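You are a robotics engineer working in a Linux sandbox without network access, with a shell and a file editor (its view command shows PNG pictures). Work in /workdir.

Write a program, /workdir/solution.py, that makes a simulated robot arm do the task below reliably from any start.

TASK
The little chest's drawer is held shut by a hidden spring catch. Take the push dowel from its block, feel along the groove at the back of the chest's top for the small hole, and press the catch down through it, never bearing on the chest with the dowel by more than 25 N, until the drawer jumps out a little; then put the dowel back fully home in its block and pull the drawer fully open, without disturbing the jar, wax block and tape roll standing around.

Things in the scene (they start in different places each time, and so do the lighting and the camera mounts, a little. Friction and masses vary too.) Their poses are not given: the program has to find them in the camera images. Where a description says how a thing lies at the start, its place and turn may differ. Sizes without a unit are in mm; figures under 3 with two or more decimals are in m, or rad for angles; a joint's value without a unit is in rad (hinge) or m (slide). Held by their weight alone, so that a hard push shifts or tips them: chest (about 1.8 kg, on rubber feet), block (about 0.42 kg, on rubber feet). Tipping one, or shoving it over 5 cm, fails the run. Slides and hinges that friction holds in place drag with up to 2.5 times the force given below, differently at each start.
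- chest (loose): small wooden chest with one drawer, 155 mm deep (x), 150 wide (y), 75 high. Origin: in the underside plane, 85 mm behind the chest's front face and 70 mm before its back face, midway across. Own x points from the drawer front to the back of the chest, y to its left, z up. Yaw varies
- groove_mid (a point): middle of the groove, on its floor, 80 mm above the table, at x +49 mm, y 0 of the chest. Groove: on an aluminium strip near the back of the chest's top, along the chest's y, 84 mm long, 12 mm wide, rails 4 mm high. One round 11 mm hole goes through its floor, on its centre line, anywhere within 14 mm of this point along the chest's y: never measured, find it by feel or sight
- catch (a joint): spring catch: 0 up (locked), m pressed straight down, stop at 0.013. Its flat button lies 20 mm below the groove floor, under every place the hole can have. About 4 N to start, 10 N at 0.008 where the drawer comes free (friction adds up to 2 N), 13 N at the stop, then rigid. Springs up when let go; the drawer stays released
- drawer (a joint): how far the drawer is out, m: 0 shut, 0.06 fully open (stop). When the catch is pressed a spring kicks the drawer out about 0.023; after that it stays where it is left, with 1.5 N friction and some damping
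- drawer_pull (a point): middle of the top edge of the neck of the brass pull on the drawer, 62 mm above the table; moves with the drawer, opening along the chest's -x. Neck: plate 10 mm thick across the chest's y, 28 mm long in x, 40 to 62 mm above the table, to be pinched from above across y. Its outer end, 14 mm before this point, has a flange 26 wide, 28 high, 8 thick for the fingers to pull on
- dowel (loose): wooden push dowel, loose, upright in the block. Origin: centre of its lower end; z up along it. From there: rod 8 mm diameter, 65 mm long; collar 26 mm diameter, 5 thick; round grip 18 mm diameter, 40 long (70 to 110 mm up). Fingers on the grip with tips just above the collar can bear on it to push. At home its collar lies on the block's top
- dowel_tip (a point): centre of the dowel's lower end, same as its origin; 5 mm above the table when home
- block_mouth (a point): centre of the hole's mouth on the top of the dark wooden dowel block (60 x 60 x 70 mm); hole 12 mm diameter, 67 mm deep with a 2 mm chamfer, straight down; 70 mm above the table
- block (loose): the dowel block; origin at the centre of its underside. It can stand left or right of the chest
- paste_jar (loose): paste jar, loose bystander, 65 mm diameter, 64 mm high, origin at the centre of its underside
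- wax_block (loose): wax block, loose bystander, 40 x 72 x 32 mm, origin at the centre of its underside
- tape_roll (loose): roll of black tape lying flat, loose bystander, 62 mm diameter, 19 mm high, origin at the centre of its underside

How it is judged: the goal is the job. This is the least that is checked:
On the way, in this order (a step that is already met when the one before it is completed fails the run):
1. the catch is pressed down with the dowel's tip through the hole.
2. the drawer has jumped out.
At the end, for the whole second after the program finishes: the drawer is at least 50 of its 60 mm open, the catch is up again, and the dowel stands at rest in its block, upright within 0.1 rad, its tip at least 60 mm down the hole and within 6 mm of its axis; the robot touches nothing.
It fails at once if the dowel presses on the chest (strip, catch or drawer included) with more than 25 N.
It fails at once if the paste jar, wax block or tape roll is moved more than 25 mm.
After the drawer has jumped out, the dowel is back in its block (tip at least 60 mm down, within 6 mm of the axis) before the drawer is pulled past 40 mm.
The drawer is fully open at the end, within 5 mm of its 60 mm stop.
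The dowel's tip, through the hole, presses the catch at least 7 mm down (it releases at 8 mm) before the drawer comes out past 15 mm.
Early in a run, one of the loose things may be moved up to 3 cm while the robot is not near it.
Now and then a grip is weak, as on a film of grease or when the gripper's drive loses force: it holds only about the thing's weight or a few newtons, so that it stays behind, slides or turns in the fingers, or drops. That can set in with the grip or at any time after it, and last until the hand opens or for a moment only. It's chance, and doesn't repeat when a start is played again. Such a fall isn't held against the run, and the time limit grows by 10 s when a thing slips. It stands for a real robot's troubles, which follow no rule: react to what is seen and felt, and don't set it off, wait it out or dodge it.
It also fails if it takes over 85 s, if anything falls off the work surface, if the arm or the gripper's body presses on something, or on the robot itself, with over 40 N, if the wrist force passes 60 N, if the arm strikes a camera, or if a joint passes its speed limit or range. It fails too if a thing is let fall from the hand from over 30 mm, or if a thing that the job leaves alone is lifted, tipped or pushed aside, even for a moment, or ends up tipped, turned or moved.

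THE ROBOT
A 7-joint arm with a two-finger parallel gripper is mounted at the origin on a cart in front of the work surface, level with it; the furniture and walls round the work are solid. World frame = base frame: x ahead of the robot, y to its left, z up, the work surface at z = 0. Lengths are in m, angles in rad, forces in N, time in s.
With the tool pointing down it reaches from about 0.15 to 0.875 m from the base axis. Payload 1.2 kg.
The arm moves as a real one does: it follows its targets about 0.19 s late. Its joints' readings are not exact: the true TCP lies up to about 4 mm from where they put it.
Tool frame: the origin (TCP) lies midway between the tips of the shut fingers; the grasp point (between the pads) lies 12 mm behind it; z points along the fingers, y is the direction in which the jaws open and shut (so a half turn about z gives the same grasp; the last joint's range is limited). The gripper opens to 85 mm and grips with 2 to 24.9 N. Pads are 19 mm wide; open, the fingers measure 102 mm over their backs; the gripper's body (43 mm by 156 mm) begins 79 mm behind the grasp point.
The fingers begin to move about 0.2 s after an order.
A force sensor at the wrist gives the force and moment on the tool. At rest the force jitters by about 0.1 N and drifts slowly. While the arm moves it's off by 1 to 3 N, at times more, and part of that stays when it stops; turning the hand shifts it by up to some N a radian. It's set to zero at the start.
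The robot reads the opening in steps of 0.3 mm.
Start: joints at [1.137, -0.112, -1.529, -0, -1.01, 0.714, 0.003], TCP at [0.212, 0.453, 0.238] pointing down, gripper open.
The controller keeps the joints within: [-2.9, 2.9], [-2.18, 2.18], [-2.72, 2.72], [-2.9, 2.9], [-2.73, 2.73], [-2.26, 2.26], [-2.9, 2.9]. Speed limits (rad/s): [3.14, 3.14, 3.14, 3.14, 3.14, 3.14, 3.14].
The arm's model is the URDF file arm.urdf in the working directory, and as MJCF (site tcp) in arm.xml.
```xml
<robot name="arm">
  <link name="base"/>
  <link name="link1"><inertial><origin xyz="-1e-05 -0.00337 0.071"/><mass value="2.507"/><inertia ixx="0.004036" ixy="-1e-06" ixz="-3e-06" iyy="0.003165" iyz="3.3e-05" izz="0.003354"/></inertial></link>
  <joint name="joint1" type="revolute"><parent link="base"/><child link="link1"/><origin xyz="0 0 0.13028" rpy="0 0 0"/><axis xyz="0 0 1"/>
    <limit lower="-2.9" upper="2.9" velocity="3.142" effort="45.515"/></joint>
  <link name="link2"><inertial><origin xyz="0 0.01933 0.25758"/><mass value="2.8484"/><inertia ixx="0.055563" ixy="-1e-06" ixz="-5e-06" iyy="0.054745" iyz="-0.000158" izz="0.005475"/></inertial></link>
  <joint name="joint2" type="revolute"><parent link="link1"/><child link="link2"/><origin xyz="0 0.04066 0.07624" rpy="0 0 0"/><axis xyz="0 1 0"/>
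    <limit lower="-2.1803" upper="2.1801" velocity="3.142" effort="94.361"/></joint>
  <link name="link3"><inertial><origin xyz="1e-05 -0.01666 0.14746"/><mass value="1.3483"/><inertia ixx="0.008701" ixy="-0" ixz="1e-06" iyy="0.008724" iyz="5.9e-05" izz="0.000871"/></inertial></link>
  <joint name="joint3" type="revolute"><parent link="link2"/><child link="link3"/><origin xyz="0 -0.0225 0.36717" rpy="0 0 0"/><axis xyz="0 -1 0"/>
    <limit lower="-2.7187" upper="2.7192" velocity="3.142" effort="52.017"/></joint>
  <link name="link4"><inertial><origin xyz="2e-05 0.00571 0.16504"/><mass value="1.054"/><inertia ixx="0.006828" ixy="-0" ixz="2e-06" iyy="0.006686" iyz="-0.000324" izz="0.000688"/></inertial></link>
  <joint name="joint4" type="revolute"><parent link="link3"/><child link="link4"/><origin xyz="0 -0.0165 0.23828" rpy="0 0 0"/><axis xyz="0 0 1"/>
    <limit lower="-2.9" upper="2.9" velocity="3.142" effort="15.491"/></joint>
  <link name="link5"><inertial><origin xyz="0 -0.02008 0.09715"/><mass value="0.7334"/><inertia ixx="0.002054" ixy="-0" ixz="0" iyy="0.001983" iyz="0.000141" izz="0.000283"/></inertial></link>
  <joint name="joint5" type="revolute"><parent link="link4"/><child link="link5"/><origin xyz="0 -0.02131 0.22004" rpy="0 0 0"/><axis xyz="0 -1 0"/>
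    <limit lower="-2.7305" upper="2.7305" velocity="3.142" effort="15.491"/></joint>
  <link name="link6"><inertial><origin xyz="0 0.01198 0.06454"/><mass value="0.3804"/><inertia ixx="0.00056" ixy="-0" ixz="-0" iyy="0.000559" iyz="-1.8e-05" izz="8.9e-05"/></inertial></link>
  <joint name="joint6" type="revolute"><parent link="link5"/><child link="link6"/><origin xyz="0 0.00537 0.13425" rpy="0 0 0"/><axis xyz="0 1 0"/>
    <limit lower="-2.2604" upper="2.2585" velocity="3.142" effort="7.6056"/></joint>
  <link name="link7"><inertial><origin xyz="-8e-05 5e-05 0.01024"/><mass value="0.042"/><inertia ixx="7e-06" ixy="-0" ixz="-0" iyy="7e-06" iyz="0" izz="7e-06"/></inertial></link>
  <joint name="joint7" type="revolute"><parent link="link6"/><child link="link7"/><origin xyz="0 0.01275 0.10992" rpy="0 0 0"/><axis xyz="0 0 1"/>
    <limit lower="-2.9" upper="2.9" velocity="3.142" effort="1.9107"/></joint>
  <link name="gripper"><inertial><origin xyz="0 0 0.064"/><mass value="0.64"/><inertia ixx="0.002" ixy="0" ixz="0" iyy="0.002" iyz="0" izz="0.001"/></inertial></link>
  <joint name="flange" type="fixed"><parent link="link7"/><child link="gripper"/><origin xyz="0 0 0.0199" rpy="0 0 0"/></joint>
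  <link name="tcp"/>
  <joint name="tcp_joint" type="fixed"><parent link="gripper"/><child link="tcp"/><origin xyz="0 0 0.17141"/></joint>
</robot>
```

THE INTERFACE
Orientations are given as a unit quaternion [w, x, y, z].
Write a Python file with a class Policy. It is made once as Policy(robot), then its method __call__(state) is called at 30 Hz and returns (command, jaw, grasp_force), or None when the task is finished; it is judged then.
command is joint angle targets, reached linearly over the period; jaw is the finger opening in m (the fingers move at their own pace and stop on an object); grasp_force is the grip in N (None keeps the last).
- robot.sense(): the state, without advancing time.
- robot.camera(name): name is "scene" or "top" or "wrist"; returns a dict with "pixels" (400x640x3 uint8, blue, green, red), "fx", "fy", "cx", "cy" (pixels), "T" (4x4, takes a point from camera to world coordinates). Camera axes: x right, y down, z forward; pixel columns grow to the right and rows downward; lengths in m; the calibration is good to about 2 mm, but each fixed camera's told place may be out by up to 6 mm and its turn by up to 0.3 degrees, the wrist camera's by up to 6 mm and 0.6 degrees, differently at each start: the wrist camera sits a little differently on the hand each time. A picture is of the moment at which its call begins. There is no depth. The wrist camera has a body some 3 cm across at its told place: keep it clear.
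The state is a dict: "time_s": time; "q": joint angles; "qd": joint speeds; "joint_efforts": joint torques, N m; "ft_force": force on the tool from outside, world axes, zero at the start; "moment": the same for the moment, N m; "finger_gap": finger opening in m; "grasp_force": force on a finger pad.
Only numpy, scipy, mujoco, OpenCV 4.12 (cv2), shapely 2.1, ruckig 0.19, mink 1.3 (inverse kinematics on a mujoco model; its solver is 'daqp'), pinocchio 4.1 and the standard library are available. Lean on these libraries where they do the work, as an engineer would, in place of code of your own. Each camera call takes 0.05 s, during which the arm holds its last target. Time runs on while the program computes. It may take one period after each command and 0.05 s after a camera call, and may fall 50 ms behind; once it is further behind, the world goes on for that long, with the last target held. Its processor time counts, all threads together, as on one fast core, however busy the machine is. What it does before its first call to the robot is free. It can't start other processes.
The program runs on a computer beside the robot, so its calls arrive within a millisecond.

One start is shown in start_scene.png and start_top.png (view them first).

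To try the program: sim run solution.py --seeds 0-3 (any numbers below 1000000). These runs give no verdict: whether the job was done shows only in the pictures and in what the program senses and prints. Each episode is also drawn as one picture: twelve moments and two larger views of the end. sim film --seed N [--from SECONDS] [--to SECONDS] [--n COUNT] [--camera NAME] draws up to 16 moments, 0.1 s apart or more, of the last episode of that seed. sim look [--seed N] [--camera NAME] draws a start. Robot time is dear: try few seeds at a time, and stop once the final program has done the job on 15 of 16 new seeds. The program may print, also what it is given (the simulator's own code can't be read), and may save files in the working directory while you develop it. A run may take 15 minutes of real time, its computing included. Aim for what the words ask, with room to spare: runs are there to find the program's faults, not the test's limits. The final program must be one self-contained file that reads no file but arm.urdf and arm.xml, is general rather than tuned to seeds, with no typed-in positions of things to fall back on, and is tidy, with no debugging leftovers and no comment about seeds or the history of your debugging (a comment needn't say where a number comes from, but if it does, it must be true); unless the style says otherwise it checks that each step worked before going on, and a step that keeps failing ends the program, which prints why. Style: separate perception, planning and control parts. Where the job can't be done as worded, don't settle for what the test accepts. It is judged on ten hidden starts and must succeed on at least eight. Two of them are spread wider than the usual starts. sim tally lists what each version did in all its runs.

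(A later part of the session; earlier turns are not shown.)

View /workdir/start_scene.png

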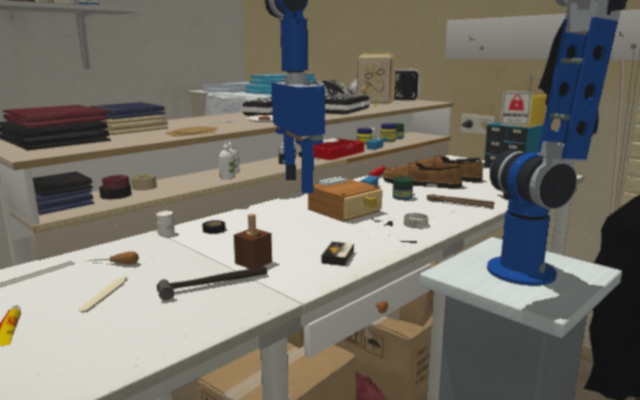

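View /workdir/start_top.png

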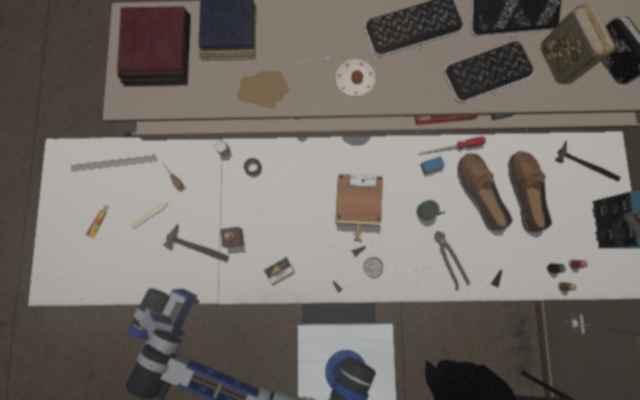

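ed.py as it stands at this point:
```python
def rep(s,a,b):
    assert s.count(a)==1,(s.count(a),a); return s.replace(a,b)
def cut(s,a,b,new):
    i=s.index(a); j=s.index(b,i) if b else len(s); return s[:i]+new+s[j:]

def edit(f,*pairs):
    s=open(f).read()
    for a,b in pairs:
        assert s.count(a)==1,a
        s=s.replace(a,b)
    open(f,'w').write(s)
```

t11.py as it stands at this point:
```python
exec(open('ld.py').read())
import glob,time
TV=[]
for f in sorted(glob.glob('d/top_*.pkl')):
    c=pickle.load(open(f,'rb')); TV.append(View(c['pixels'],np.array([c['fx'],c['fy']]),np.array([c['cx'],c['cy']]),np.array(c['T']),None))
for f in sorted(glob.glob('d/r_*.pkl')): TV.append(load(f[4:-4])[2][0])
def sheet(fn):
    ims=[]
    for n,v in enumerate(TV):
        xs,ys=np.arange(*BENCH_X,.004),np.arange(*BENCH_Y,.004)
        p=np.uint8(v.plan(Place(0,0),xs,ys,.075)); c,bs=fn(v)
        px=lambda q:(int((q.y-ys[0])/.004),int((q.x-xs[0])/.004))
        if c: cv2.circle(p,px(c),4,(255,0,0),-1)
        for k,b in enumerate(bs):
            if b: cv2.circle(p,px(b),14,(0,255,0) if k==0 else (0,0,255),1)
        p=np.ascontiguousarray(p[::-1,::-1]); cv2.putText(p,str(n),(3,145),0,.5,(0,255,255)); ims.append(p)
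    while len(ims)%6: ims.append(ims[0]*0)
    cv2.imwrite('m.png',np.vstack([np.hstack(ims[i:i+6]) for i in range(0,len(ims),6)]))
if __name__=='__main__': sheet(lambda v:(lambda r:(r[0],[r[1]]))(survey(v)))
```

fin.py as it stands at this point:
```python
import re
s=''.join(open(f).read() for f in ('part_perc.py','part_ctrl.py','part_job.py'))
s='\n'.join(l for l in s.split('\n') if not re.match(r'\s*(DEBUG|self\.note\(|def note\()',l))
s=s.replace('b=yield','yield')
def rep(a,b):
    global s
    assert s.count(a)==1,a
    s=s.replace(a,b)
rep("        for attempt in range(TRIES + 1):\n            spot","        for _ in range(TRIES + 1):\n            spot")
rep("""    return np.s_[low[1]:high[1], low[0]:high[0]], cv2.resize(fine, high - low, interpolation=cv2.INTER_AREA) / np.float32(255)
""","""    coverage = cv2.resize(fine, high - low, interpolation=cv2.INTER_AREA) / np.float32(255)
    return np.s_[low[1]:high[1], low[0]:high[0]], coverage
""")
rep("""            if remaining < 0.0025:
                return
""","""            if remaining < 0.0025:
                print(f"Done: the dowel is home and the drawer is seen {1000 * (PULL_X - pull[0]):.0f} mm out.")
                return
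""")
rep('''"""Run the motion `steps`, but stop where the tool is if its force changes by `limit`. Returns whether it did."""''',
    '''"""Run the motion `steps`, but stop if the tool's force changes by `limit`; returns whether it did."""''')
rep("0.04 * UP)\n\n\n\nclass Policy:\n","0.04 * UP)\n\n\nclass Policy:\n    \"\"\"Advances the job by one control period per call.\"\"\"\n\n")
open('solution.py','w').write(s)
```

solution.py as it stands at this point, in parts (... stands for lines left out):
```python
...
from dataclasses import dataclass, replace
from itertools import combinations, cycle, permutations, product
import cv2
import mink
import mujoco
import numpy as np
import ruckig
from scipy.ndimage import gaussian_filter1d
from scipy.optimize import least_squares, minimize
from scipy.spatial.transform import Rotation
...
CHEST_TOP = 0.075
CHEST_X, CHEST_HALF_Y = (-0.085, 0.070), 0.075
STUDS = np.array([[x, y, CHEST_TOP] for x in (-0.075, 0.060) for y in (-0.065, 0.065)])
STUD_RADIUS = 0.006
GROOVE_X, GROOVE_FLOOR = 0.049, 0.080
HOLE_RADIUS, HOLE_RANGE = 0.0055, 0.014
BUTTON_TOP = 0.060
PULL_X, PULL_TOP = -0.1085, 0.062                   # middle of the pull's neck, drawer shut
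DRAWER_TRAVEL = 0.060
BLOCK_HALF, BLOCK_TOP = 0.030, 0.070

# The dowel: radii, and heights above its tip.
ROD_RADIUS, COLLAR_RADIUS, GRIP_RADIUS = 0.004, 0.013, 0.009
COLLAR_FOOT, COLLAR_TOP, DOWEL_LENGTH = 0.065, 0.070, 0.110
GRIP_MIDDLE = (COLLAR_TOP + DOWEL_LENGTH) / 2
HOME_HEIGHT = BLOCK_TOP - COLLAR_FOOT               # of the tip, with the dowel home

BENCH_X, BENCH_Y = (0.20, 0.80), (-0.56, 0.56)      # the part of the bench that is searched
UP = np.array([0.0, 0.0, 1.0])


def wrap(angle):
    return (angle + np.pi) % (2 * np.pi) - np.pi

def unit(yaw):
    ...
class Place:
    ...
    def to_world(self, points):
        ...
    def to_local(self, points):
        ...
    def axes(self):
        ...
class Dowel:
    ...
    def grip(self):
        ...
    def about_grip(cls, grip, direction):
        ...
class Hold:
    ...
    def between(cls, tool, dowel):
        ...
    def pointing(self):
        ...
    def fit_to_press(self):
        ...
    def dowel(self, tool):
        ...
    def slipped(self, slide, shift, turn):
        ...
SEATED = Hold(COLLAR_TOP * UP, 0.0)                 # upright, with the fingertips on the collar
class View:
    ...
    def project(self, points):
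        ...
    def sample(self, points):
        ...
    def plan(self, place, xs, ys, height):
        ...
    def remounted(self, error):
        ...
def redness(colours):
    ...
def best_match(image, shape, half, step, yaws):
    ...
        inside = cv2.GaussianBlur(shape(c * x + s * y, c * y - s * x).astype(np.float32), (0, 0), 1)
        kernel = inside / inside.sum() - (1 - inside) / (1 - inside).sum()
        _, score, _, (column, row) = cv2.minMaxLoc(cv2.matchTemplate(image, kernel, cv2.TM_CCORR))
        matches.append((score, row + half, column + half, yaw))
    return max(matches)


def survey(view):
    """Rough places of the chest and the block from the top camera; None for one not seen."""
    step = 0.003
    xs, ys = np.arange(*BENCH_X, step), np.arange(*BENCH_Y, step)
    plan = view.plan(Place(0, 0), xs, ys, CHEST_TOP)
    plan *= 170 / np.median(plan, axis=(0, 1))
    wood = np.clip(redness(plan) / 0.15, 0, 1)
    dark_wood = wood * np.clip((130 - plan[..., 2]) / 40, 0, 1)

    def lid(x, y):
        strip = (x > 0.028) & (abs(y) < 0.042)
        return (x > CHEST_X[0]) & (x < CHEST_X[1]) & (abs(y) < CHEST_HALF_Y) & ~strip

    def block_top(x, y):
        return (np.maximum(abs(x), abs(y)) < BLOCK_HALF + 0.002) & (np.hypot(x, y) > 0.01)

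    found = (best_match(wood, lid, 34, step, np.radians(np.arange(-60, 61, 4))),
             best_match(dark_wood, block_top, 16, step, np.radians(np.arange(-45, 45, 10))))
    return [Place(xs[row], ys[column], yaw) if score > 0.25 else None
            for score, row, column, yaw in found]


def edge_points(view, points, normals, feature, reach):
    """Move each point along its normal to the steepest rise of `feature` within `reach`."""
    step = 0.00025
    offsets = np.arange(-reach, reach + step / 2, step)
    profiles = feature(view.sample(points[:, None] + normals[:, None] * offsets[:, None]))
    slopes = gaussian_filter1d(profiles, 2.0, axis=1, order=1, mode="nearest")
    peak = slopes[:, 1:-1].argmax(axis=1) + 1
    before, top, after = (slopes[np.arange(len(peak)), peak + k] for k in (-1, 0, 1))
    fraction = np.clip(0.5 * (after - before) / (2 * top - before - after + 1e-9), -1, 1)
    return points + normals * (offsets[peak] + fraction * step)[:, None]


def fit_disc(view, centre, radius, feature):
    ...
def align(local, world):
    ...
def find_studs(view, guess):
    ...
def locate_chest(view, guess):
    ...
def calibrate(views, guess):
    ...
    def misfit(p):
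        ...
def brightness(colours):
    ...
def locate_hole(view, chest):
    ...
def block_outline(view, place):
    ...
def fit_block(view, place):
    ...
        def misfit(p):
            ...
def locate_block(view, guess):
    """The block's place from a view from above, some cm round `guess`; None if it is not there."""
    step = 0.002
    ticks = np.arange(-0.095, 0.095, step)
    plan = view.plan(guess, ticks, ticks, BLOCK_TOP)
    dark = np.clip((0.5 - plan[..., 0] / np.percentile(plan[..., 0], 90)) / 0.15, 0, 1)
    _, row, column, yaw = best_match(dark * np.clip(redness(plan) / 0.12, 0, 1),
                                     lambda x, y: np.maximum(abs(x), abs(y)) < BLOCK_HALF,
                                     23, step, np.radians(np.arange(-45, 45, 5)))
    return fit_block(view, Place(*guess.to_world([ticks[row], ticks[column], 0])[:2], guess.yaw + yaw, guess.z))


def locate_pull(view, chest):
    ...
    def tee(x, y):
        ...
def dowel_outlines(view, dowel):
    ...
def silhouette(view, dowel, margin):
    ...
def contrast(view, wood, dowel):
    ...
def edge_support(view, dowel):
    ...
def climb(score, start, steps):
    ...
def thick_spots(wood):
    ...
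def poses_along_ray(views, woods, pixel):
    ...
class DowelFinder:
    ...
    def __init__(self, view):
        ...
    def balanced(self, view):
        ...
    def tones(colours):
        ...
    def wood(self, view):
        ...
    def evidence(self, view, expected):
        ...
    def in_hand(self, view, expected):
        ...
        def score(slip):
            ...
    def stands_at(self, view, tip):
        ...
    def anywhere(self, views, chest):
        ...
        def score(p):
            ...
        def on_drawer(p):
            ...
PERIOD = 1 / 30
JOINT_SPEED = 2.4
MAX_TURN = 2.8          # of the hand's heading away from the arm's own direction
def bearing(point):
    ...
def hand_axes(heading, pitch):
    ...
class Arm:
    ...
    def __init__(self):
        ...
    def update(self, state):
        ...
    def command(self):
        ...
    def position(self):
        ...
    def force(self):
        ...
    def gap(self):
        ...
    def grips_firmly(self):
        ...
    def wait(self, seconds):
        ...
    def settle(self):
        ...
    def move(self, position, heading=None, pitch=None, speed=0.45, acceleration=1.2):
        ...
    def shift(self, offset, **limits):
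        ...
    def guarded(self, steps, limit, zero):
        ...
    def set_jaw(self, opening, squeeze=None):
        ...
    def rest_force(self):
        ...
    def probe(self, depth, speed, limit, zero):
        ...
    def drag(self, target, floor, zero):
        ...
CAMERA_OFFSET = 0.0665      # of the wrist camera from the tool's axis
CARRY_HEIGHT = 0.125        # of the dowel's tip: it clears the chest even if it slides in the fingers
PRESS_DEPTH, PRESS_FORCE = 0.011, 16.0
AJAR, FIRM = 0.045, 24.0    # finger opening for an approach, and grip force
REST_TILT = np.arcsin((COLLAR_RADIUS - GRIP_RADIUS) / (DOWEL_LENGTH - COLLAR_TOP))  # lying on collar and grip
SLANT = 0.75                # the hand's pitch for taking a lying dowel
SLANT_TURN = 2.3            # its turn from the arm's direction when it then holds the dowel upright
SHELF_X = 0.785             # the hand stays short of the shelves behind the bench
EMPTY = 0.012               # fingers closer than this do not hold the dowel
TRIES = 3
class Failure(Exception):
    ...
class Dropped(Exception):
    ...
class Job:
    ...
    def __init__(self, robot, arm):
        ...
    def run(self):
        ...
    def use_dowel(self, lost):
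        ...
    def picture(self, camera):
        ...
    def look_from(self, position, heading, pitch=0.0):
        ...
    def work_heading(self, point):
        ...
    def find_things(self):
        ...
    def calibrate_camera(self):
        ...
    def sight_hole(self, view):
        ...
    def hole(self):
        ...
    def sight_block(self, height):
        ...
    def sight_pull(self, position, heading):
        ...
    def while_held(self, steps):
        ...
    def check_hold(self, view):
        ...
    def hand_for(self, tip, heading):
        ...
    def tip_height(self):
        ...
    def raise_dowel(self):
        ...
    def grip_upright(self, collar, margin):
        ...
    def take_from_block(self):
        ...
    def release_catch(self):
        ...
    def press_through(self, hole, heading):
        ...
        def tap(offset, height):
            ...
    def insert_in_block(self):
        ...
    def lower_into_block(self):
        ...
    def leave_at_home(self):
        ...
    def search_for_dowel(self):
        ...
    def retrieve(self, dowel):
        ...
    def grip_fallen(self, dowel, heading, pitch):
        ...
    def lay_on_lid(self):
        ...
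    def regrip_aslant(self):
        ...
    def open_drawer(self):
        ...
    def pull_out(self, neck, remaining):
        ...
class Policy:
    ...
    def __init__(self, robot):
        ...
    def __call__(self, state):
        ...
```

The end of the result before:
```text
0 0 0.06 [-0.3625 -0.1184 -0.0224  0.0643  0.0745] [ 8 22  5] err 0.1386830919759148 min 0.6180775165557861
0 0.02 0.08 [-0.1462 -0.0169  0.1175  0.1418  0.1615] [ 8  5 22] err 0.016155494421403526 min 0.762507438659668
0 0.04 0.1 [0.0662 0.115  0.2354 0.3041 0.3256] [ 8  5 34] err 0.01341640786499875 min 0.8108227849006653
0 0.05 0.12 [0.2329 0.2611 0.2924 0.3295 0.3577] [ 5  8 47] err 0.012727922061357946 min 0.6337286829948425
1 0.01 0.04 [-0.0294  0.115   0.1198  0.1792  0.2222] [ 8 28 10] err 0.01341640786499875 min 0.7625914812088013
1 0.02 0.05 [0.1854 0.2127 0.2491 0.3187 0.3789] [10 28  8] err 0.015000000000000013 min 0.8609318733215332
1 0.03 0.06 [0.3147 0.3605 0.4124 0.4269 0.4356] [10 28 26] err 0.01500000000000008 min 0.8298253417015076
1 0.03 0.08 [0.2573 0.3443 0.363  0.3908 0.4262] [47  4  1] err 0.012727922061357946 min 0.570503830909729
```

```bash
cd /workdir; python - <<'E'
from ed import edit
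s=open('part_perc.py').read()
a=s.index('def survey(view):'); b=s.index('def edge_points')
s=s[:a]+'''def lone_patch(image, size):
    """The square patch of `size` pixels that stands out best on all sides: (contrast, row, column)."""
    inside, near = cv2.blur(image, (size - 3, size - 3)), cv2.blur(image, (5, 5))
    shifts = [np.int32(np.round(size * unit(k * np.pi / 6)[:2])) for k in range(12)]
    around = np.sort([np.roll(near, shift, axis=(0, 1)) for shift in shifts], axis=0)
    _, score, _, (column, row) = cv2.minMaxLoc((inside - around[-4:].mean(axis=0))[size:-size, size:-size])
    return score, row + size, column + size


def survey(view):
    """Rough places of the chest and the block from the top camera; None for one not seen."""
    step = 0.003
    xs, ys = np.arange(*BENCH_X, step), np.arange(*BENCH_Y, step)
    plan = view.plan(Place(0, 0), xs, ys, CHEST_TOP)
    plan *= 170 / np.median(plan, axis=(0, 1))
    _, green, red = cv2.split(plan)
    wood = np.clip(redness(plan) / 0.15, 0, 1)
    red_wood = np.clip(((red - green) / (red + green + 10) - 0.03) / 0.03, 0, 1)

    def lid(x, y):
        strip = (x > 0.028) & (abs(y) < 0.042)
        return (x > CHEST_X[0]) & (x < CHEST_X[1]) & (abs(y) < CHEST_HALF_Y) & ~strip

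    found = (best_match(wood, lid, 34, step, np.radians(np.arange(-60, 61, 4))),
             (*lone_patch(red_wood, round(2 * BLOCK_HALF / step)), 0.0))
    return [Place(xs[row], ys[column], yaw) if score > 0.25 else None
            for score, row, column, yaw in found]


'''+s[b:]
s=s.replace("(0.20, 0.80), (-0.56, 0.56) ","(0.20, 0.80), (-0.60, 0.60) ")
open('part_perc.py','w').write(s)
E
python t11.py; python fin.py; python -m pyflakes solution.py
```

View /workdir/m.png

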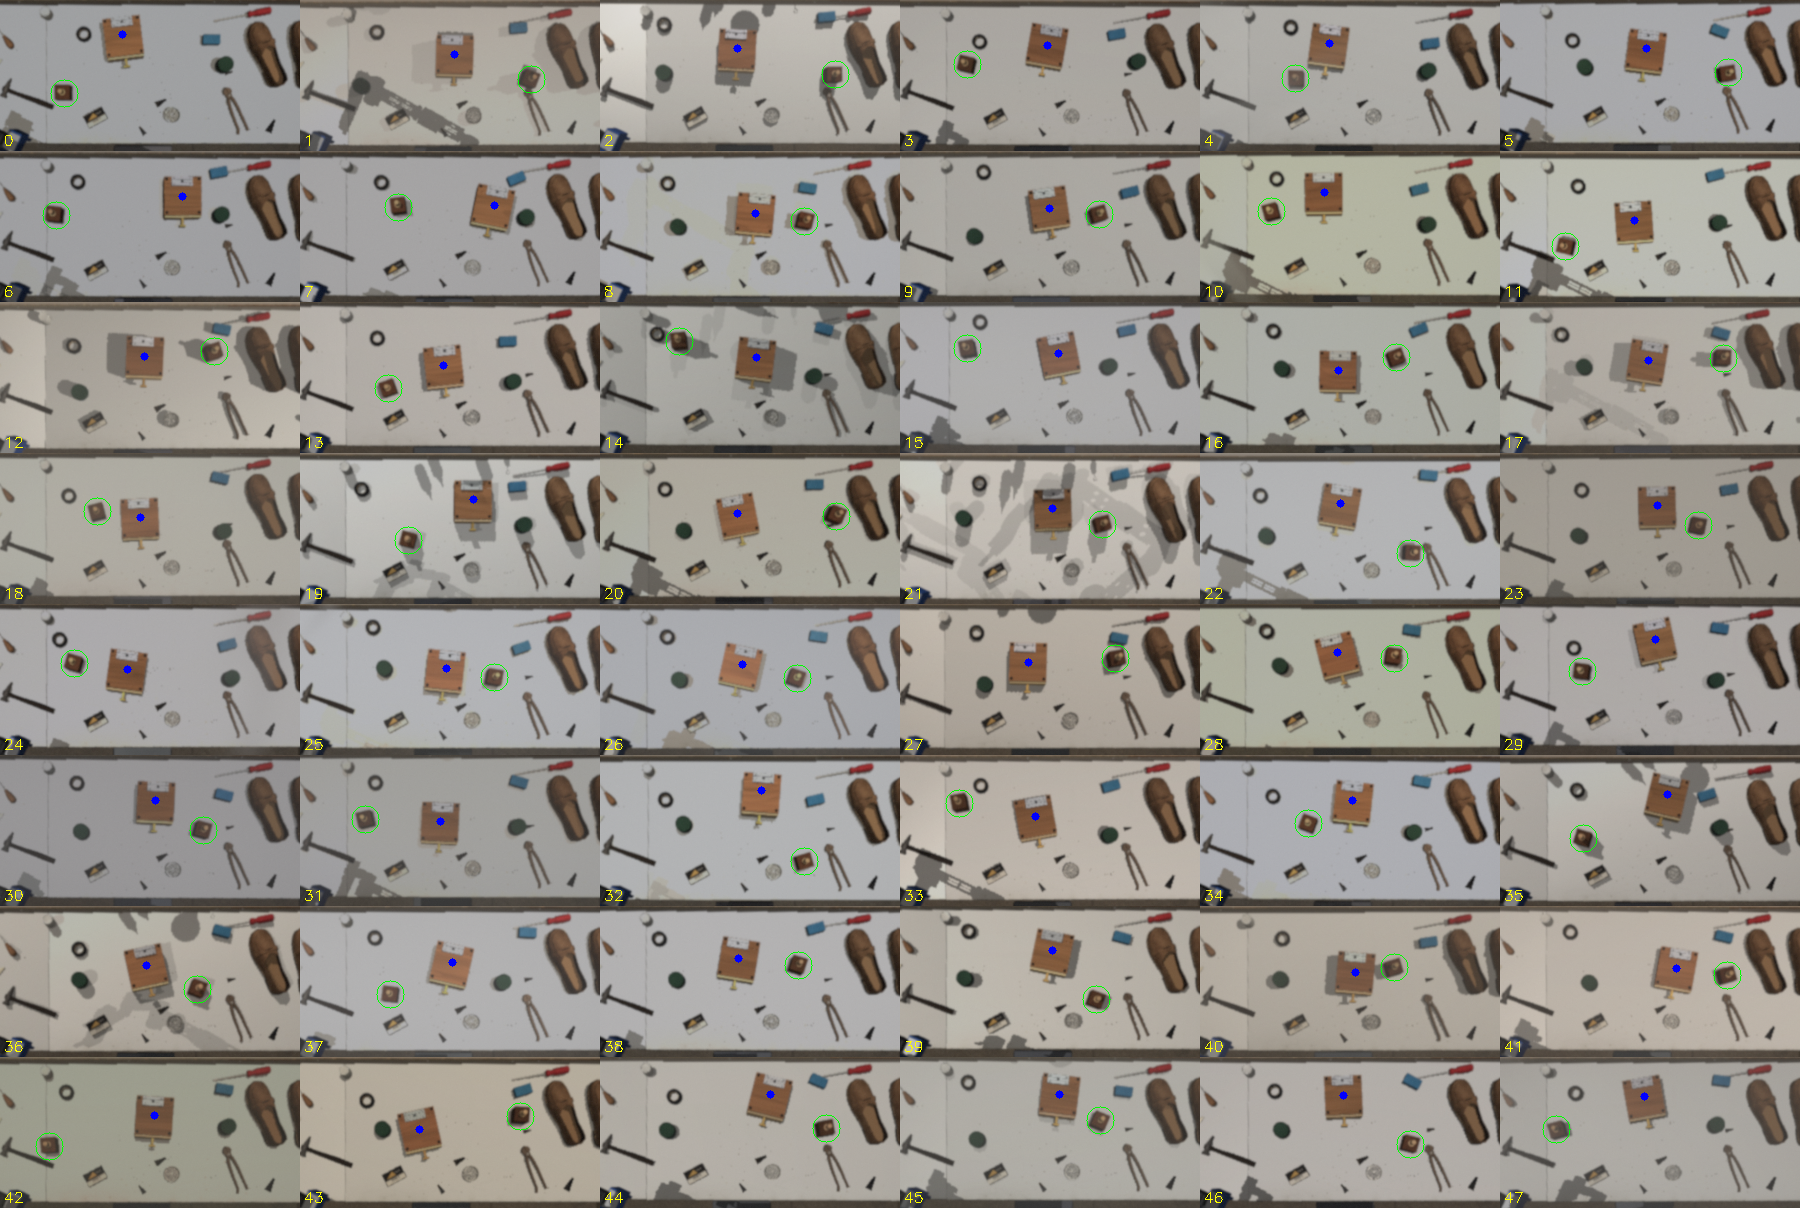

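```bash
cd /workdir; sed -i 's/np.arange(-0.095, 0.095, step)/np.arange(-0.11, 0.11, step)/' part_perc.py; cat > t14.py <<'E'
exec(open('ld.py').read())
import glob
for f in sorted(glob.glob('d/r_*.pkl')):
    log,pics,V=load(f[4:-4]); b=survey(V[0])[1]
    c=[v for v in V[1:] if abs(v.tool[2,3]-.135)<.004 and np.hypot(v.pose[0,3]-b.x,v.pose[1,3]-b.y)<.04]
    if not c: continue
    t=locate_block(c[0],b)
    r=[locate_block(c[0],Place(t.x+.05*np.cos(a),t.y+.05*np.sin(a))) for a in np.arange(8)*np.pi/4]
    print(f,'survey err %.0f'%(1e3*np.hypot(t.x-b.x,t.y-b.y)),['X' if x is None else round(1e3*float(np.hypot(x.x-t.x,x.y-t.y)),1) for x in r])
E
python t14.py; python fin.py; md5sum solution.py; sim run solution.py --seeds 401
```

```text
d/r_304764.pkl survey err 8 [0.0, 0.0, 0.0, 0.0, 0.0, 0.0, 0.0, 0.0]
d/r_307055.pkl survey err 14 [0.0, 0.0, 0.0, 0.0, 0.0, 0.0, 0.0, 0.0]
d/r_307310.pkl survey err 8 [0.0, 0.0, 0.0, 0.0, 0.0, 0.0, 0.0, 0.0]
d/r_308228.pkl survey err 16 [0.0, 0.0, 0.0, 0.0, 0.0, 0.0, 0.0, 0.0]
d/r_308691.pkl survey err 11 [0.0, 0.0, 0.0, 0.0, 0.0, 0.0, 0.0, 0.0]
d/r_310818.pkl survey err 9 [0.0, 0.0, 0.0, 0.0, 0.0, 0.0, 0.0, 0.0]
d/r_311899.pkl survey err 14 [0.0, 0.0, 0.0, 0.0, 0.0, 0.0, 0.0, 0.0]
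d/r_316972.pkl survey err 8 [0.0, 0.0, 0.0, 0.0, 0.0, 0.0, 0.0, 0.0]
d/r_318095.pkl survey err 10 [0.0, 0.0, 0.0, 0.0, 0.0, 0.0, 0.0, 0.0]
d/r_319921.pkl survey err 12 [0.0, 0.0, 0.0, 0.0, 0.0, 0.0, 0.0, 0.0]
d/r_327978.pkl survey err 15 [0.0, 0.0, 0.0, 0.0, 0.0, 0.0, 0.0, 0.0]
d/r_330700.pkl survey err 27 [0.0, 0.0, 0.0, 0.0, 0.0, 0.0, 0.0, 0.0]
d/r_330924.pkl survey err 8 [0.0, 0.0, 0.0, 0.0, 0.0, 0.0, 0.0, 0.0]
d/r_331068.pkl survey err 9 [0.0, 0.0, 0.0, 0.0, 0.0, 0.0, 0.0, 0.0]
d/r_332223.pkl survey err 5 [0.0, 0.0, 0.0, 0.0, 0.0, 0.0, 0.0, 0.0]
c796b29c857a02f31ea774139f2bb16a  solution.py
seed 401: ran (42.15 s, 0.07 s of it while the program computed)
  peaks (forces smoothed over 0.04 s; joint_speed as a share of its limit): {'wrist_N': 12.83, 'joint_speed': 0.8}
  printed:
    Done: the dowel is home and the drawer is seen 59 mm out.
seed 401 drawn, picture: /workdir/pics/film_114_401.png
1 run
```

```bash
cd /workdir; sim run solution.py --seeds 600-603 | grep -v printed; sim run solution.py --seeds 604-607 | grep -v printed
```

```text
seed 600: ran (40.99 s, 0.07 s of it while the program computed)
  peaks (forces smoothed over 0.04 s; joint_speed as a share of its limit): {'wrist_N': 12.15, 'joint_speed': 0.77}
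    Done: the dowel is home and the drawer is seen 59 mm out.
seed 601: ran (42.84 s, 0.06 s of it while the program computed)
  peaks (forces smoothed over 0.04 s; joint_speed as a share of its limit): {'wrist_N': 12.18, 'joint_speed': 0.57}
    Done: the dowel is home and the drawer is seen 59 mm out.
seed 602: ran (41.14 s, 0.09 s of it while the program computed)
  peaks (forces smoothed over 0.04 s; joint_speed as a share of its limit): {'wrist_N': 12.71, 'joint_speed': 0.77}
    Done: the dowel is home and the drawer is seen 59 mm out.
seed 603: ran (41.62 s, 0.1 s of it while the program computed)
  peaks (forces smoothed over 0.04 s; joint_speed as a share of its limit): {'wrist_N': 12.64, 'joint_speed': 0.57}
    Done: the dowel is home and the drawer is seen 59 mm out.
seed 600 drawn, picture: /workdir/pics/film_118_600.png
seed 601 drawn, picture: /workdir/pics/film_118_601.png
seed 602 drawn, picture: /workdir/pics/film_118_602.png
seed 603 drawn, picture: /workdir/pics/film_118_603.png
4 run
seed 604: ran (40.68 s, 0.07 s of it while the program computed)
  peaks (forces smoothed over 0.04 s; joint_speed as a share of its limit): {'wrist_N': 12.47, 'joint_speed': 0.72}
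    Done: the dowel is home and the drawer is seen 59 mm out.
seed 605: ran (46.23 s, 0.07 s of it while the program computed)
  peaks (forces smoothed over 0.04 s; joint_speed as a share of its limit): {'wrist_N': 12.79, 'joint_speed': 0.79}
    Done: the dowel is home and the drawer is seen 59 mm out.
seed 606: ran (41.26 s, 0.07 s of it while the program computed)
  peaks (forces smoothed over 0.04 s; joint_speed as a share of its limit): {'wrist_N': 12.49, 'joint_speed': 0.8}
    Done: the dowel is home and the drawer is seen 59 mm out.
seed 607: ran (40.71 s, 0.09 s of it while the program computed)
  peaks (forces smoothed over 0.04 s; joint_speed as a share of its limit): {'wrist_N': 12.63, 'joint_speed': 0.73}
    Done: the dowel is home and the drawer is seen 59 mm out.
seed 604 drawn, picture: /workdir/pics/film_122_604.png
seed 605 drawn, picture: /workdir/pics/film_122_605.png
seed 606 drawn, picture: /workdir/pics/film_122_606.png
seed 607 drawn, picture: /workdir/pics/film_122_607.png
4 run
```

```bash
cd /workdir; sim run solution.py --seeds 608-611 | grep -v printed; sim run solution.py --seeds 612-615 | grep -v printed
```

```text
seed 608: ran (40.74 s, 0.06 s of it while the program computed)
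  peaks (forces smoothed over 0.04 s; joint_speed as a share of its limit): {'wrist_N': 11.98, 'joint_speed': 0.74}
    Done: the dowel is home and the drawer is seen 59 mm out.
seed 609: ran (40.96 s, 0.07 s of it while the program computed)
  peaks (forces smoothed over 0.04 s; joint_speed as a share of its limit): {'wrist_N': 12.04, 'joint_speed': 0.59}
    Done: the dowel is home and the drawer is seen 59 mm out.
seed 610: ran (41.17 s, 0.08 s of it while the program computed)
  peaks (forces smoothed over 0.04 s; joint_speed as a share of its limit): {'wrist_N': 12.76, 'joint_speed': 0.58}
    Done: the dowel is home and the drawer is seen 59 mm out.
seed 611: ran (41.18 s, 0.09 s of it while the program computed)
  peaks (forces smoothed over 0.04 s; joint_speed as a share of its limit): {'wrist_N': 12.62, 'joint_speed': 0.73}
    Done: the dowel is home and the drawer is seen 59 mm out.
seed 608 drawn, picture: /workdir/pics/film_126_608.png
seed 609 drawn, picture: /workdir/pics/film_126_609.png
seed 610 drawn, picture: /workdir/pics/film_126_610.png
seed 611 drawn, picture: /workdir/pics/film_126_611.png
4 run
seed 612: ran (41.5 s, 0.08 s of it while the program computed)
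  peaks (forces smoothed over 0.04 s; joint_speed as a share of its limit): {'wrist_N': 12.26, 'joint_speed': 0.57}
    Done: the dowel is home and the drawer is seen 59 mm out.
seed 613: ran (44.62 s, 0.15 s of it while the program computed)
  peaks (forces smoothed over 0.04 s; joint_speed as a share of its limit): {'wrist_N': 12.82, 'joint_speed': 0.6}
    Done: the dowel is home and the drawer is seen 59 mm out.
seed 614: ran (88.23 s, 0.08 s of it while the program computed)
  peaks (forces smoothed over 0.04 s; joint_speed as a share of its limit): {'wrist_N': 15.47, 'joint_speed': 0.74}
    Done: the dowel is home and the drawer is seen 59 mm out.
seed 615: ran (42.67 s, 0.05 s of it while the program computed)
  peaks (forces smoothed over 0.04 s; joint_speed as a share of its limit): {'wrist_N': 11.75, 'joint_speed': 0.57}
    Done: the dowel is home and the drawer is seen 59 mm out.
seed 612 drawn, picture: /workdir/pics/film_130_612.png
seed 613 drawn, picture: /workdir/pics/film_130_613.png
seed 614 drawn, picture: /workdir/pics/film_130_614.png
seed 615 drawn, picture: /workdir/pics/film_130_615.png
4 run
```

View /workdir/pics/film_130_614.png

```bash
cd /workdir; sim film --seed 614 --from 11 --to 75 --n 16 --camera wrist; python -c "
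import cv2,glob,numpy as np
fs=sorted(glob.glob('pics/film_1*_6[01]?.png'),key=lambda f:f[-7:]); print(len(fs))
ims=[]
for f in fs:
    p=cv2.imread(f); q=p[815:1015,720:1170].copy(); cv2.putText(q,f[-7:-4],(3,190),0,.6,(0,0,255),2)
    ims.append(np.hstack([cv2.resize(p[675:1125,130:470],(151,200),interpolation=cv2.INTER_AREA),q]))
ims+= [ims[0]*0]*2
cv2.imwrite('m.png',np.vstack([np.hstack(ims[i:i+3]) for i in range(0,18,3)]))
"
```

View /workdir/m.png

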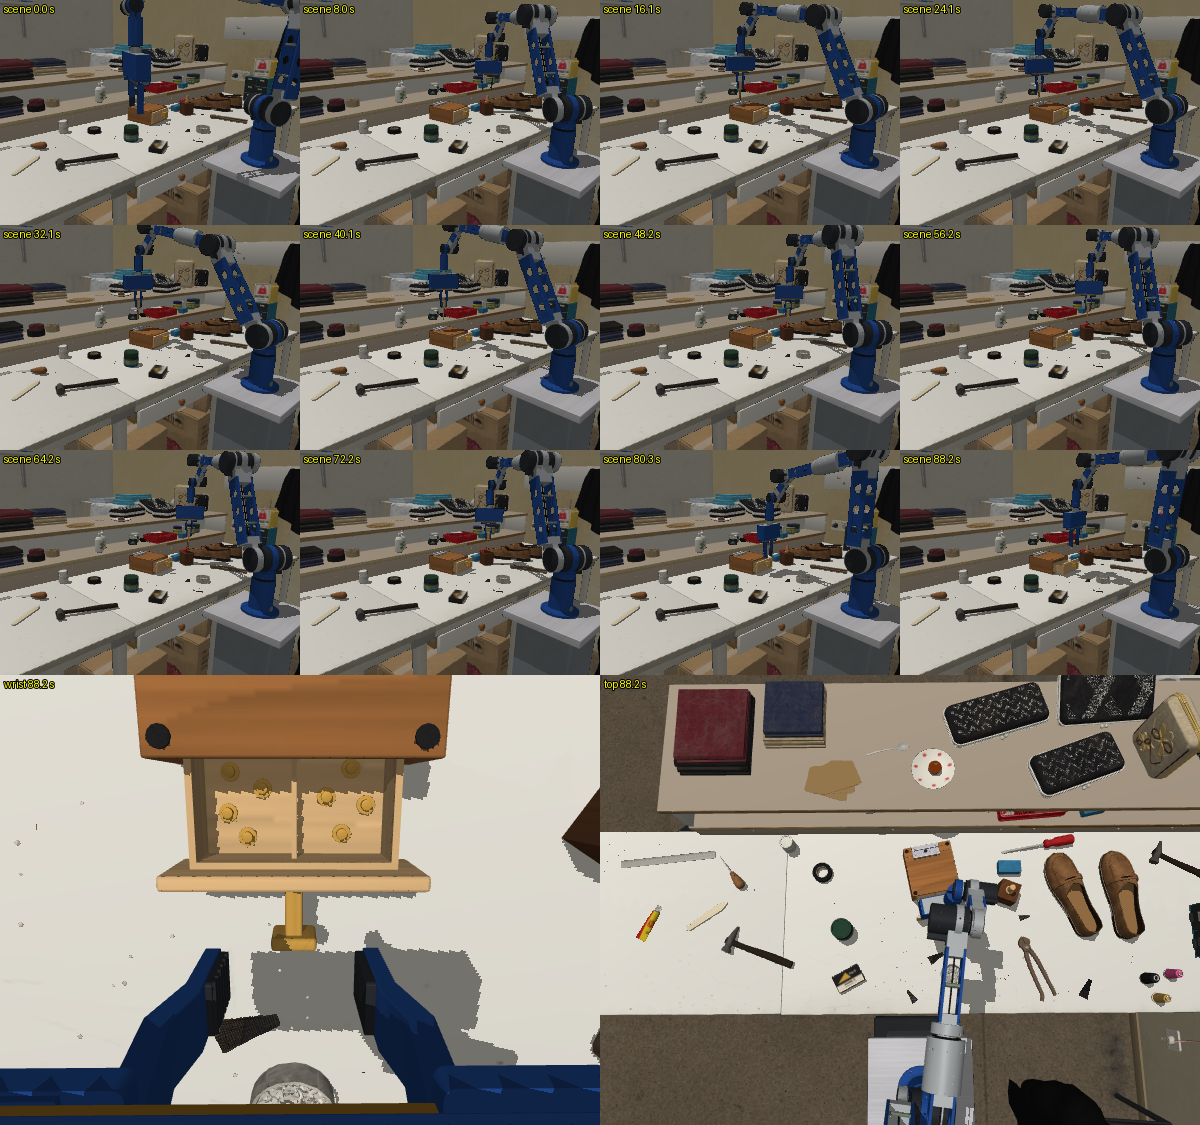

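```text
picture: /workdir/pics/part_4_614.png
16
```

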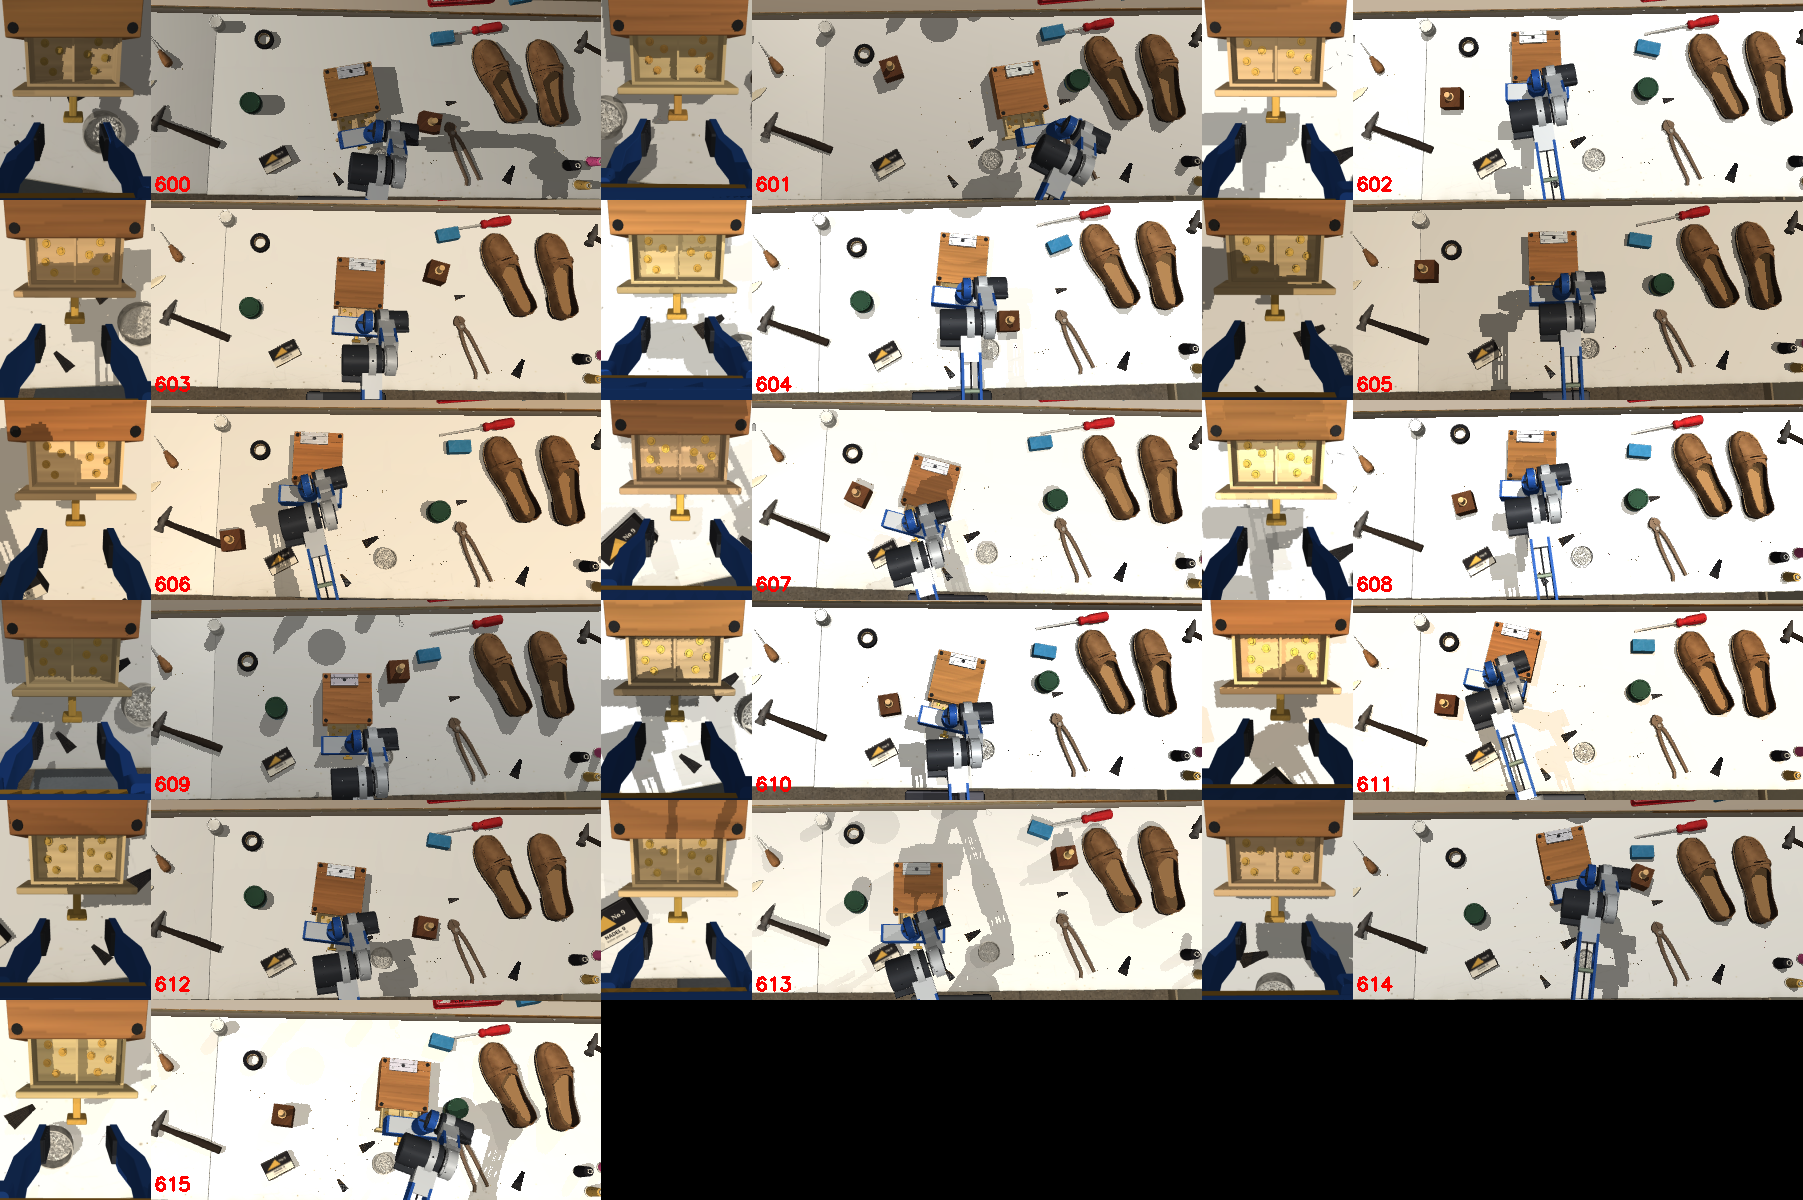

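View /workdir/pics/part_4_614.png

```bash
cd /workdir; sim tally | tail -25; md5sum solution.py; grep -n -e 'open(' -e 'print(' -e from_xml solution.py
```

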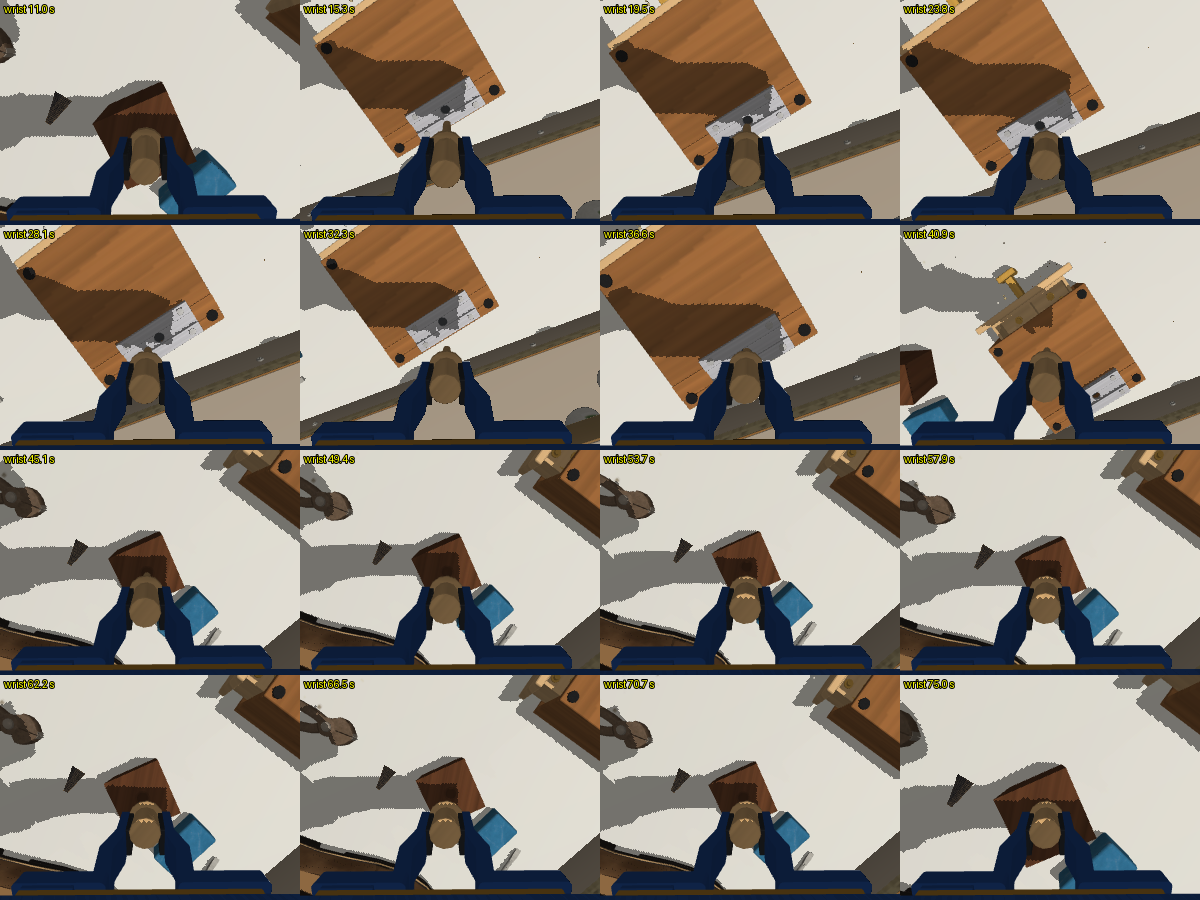

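```text
versions 1-14: 38 runs
version 15, dev.py: 4 runs, on seeds 14-17; peak wrist force 13 N, highest fall 58 mm, largest shift of a thing to be left alone 0 mm
version 16, dev.py: 4 runs, on seeds 14-17; peak wrist force 17 N, highest fall 157 mm, largest shift of a thing to be left alone 0 mm
version 17, solution.py: 4 runs, on seeds 100-103; peak wrist force 16 N, highest fall 0 mm, largest shift of a thing to be left alone 0 mm
version 18, solution.py: 8 runs, on seeds 200-207; peak wrist force 16 N, highest fall 0 mm, largest shift of a thing to be left alone 0 mm
version 19, dev.py: 1 runs, on seeds 206; peak wrist force 15 N, highest fall 0 mm, largest shift of a thing to be left alone 0 mm
version 20, dev.py: 3 runs, on seeds 16-17,206; peak wrist force 13 N, highest fall 26 mm, largest shift of a thing to be left alone 0 mm
version 21, solution.py: 8 runs, on seeds 300-307; peak wrist force 13 N, highest fall 0 mm, largest shift of a thing to be left alone 0 mm
version 22, dev.py: 1 runs, on seeds 301; peak wrist force 8 N, highest fall 0 mm, largest shift of a thing to be left alone 0 mm
version 23, dev.py: 2 runs, on seeds 301,401; peak wrist force 12 N, highest fall 0 mm, largest shift of a thing to be left alone 0 mm
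version 24, solution.py: 8 runs, on seeds 400-407; peak wrist force 13 N, highest fall 0 mm, largest shift of a thing to be left alone 0 mm
version 25, probe5.py: 32 runs, on seeds 500-531; peak wrist force 0 N, highest fall 0 mm, largest shift of a thing to be left alone 0 mm
version 26, solution.py as it stands: 17 runs, on seeds 401,600-615; peak wrist force 16 N, highest fall 2 mm, largest shift of a thing to be left alone 0 mm
c796b29c857a02f31ea774139f2bb16a  solution.py
559:        model = mujoco.MjModel.from_xml_path("arm.xml")
745:                print("The dowel has slipped out; looking for it.")
901:                print("The grip on the dowel is weak; taking a new one.")
1100:                print(f"Done: the dowel is home and the drawer is seen {1000 * (PULL_X - pull[0]):.0f} mm out.")
1140:            print(f"Giving up: {failure}.")
```

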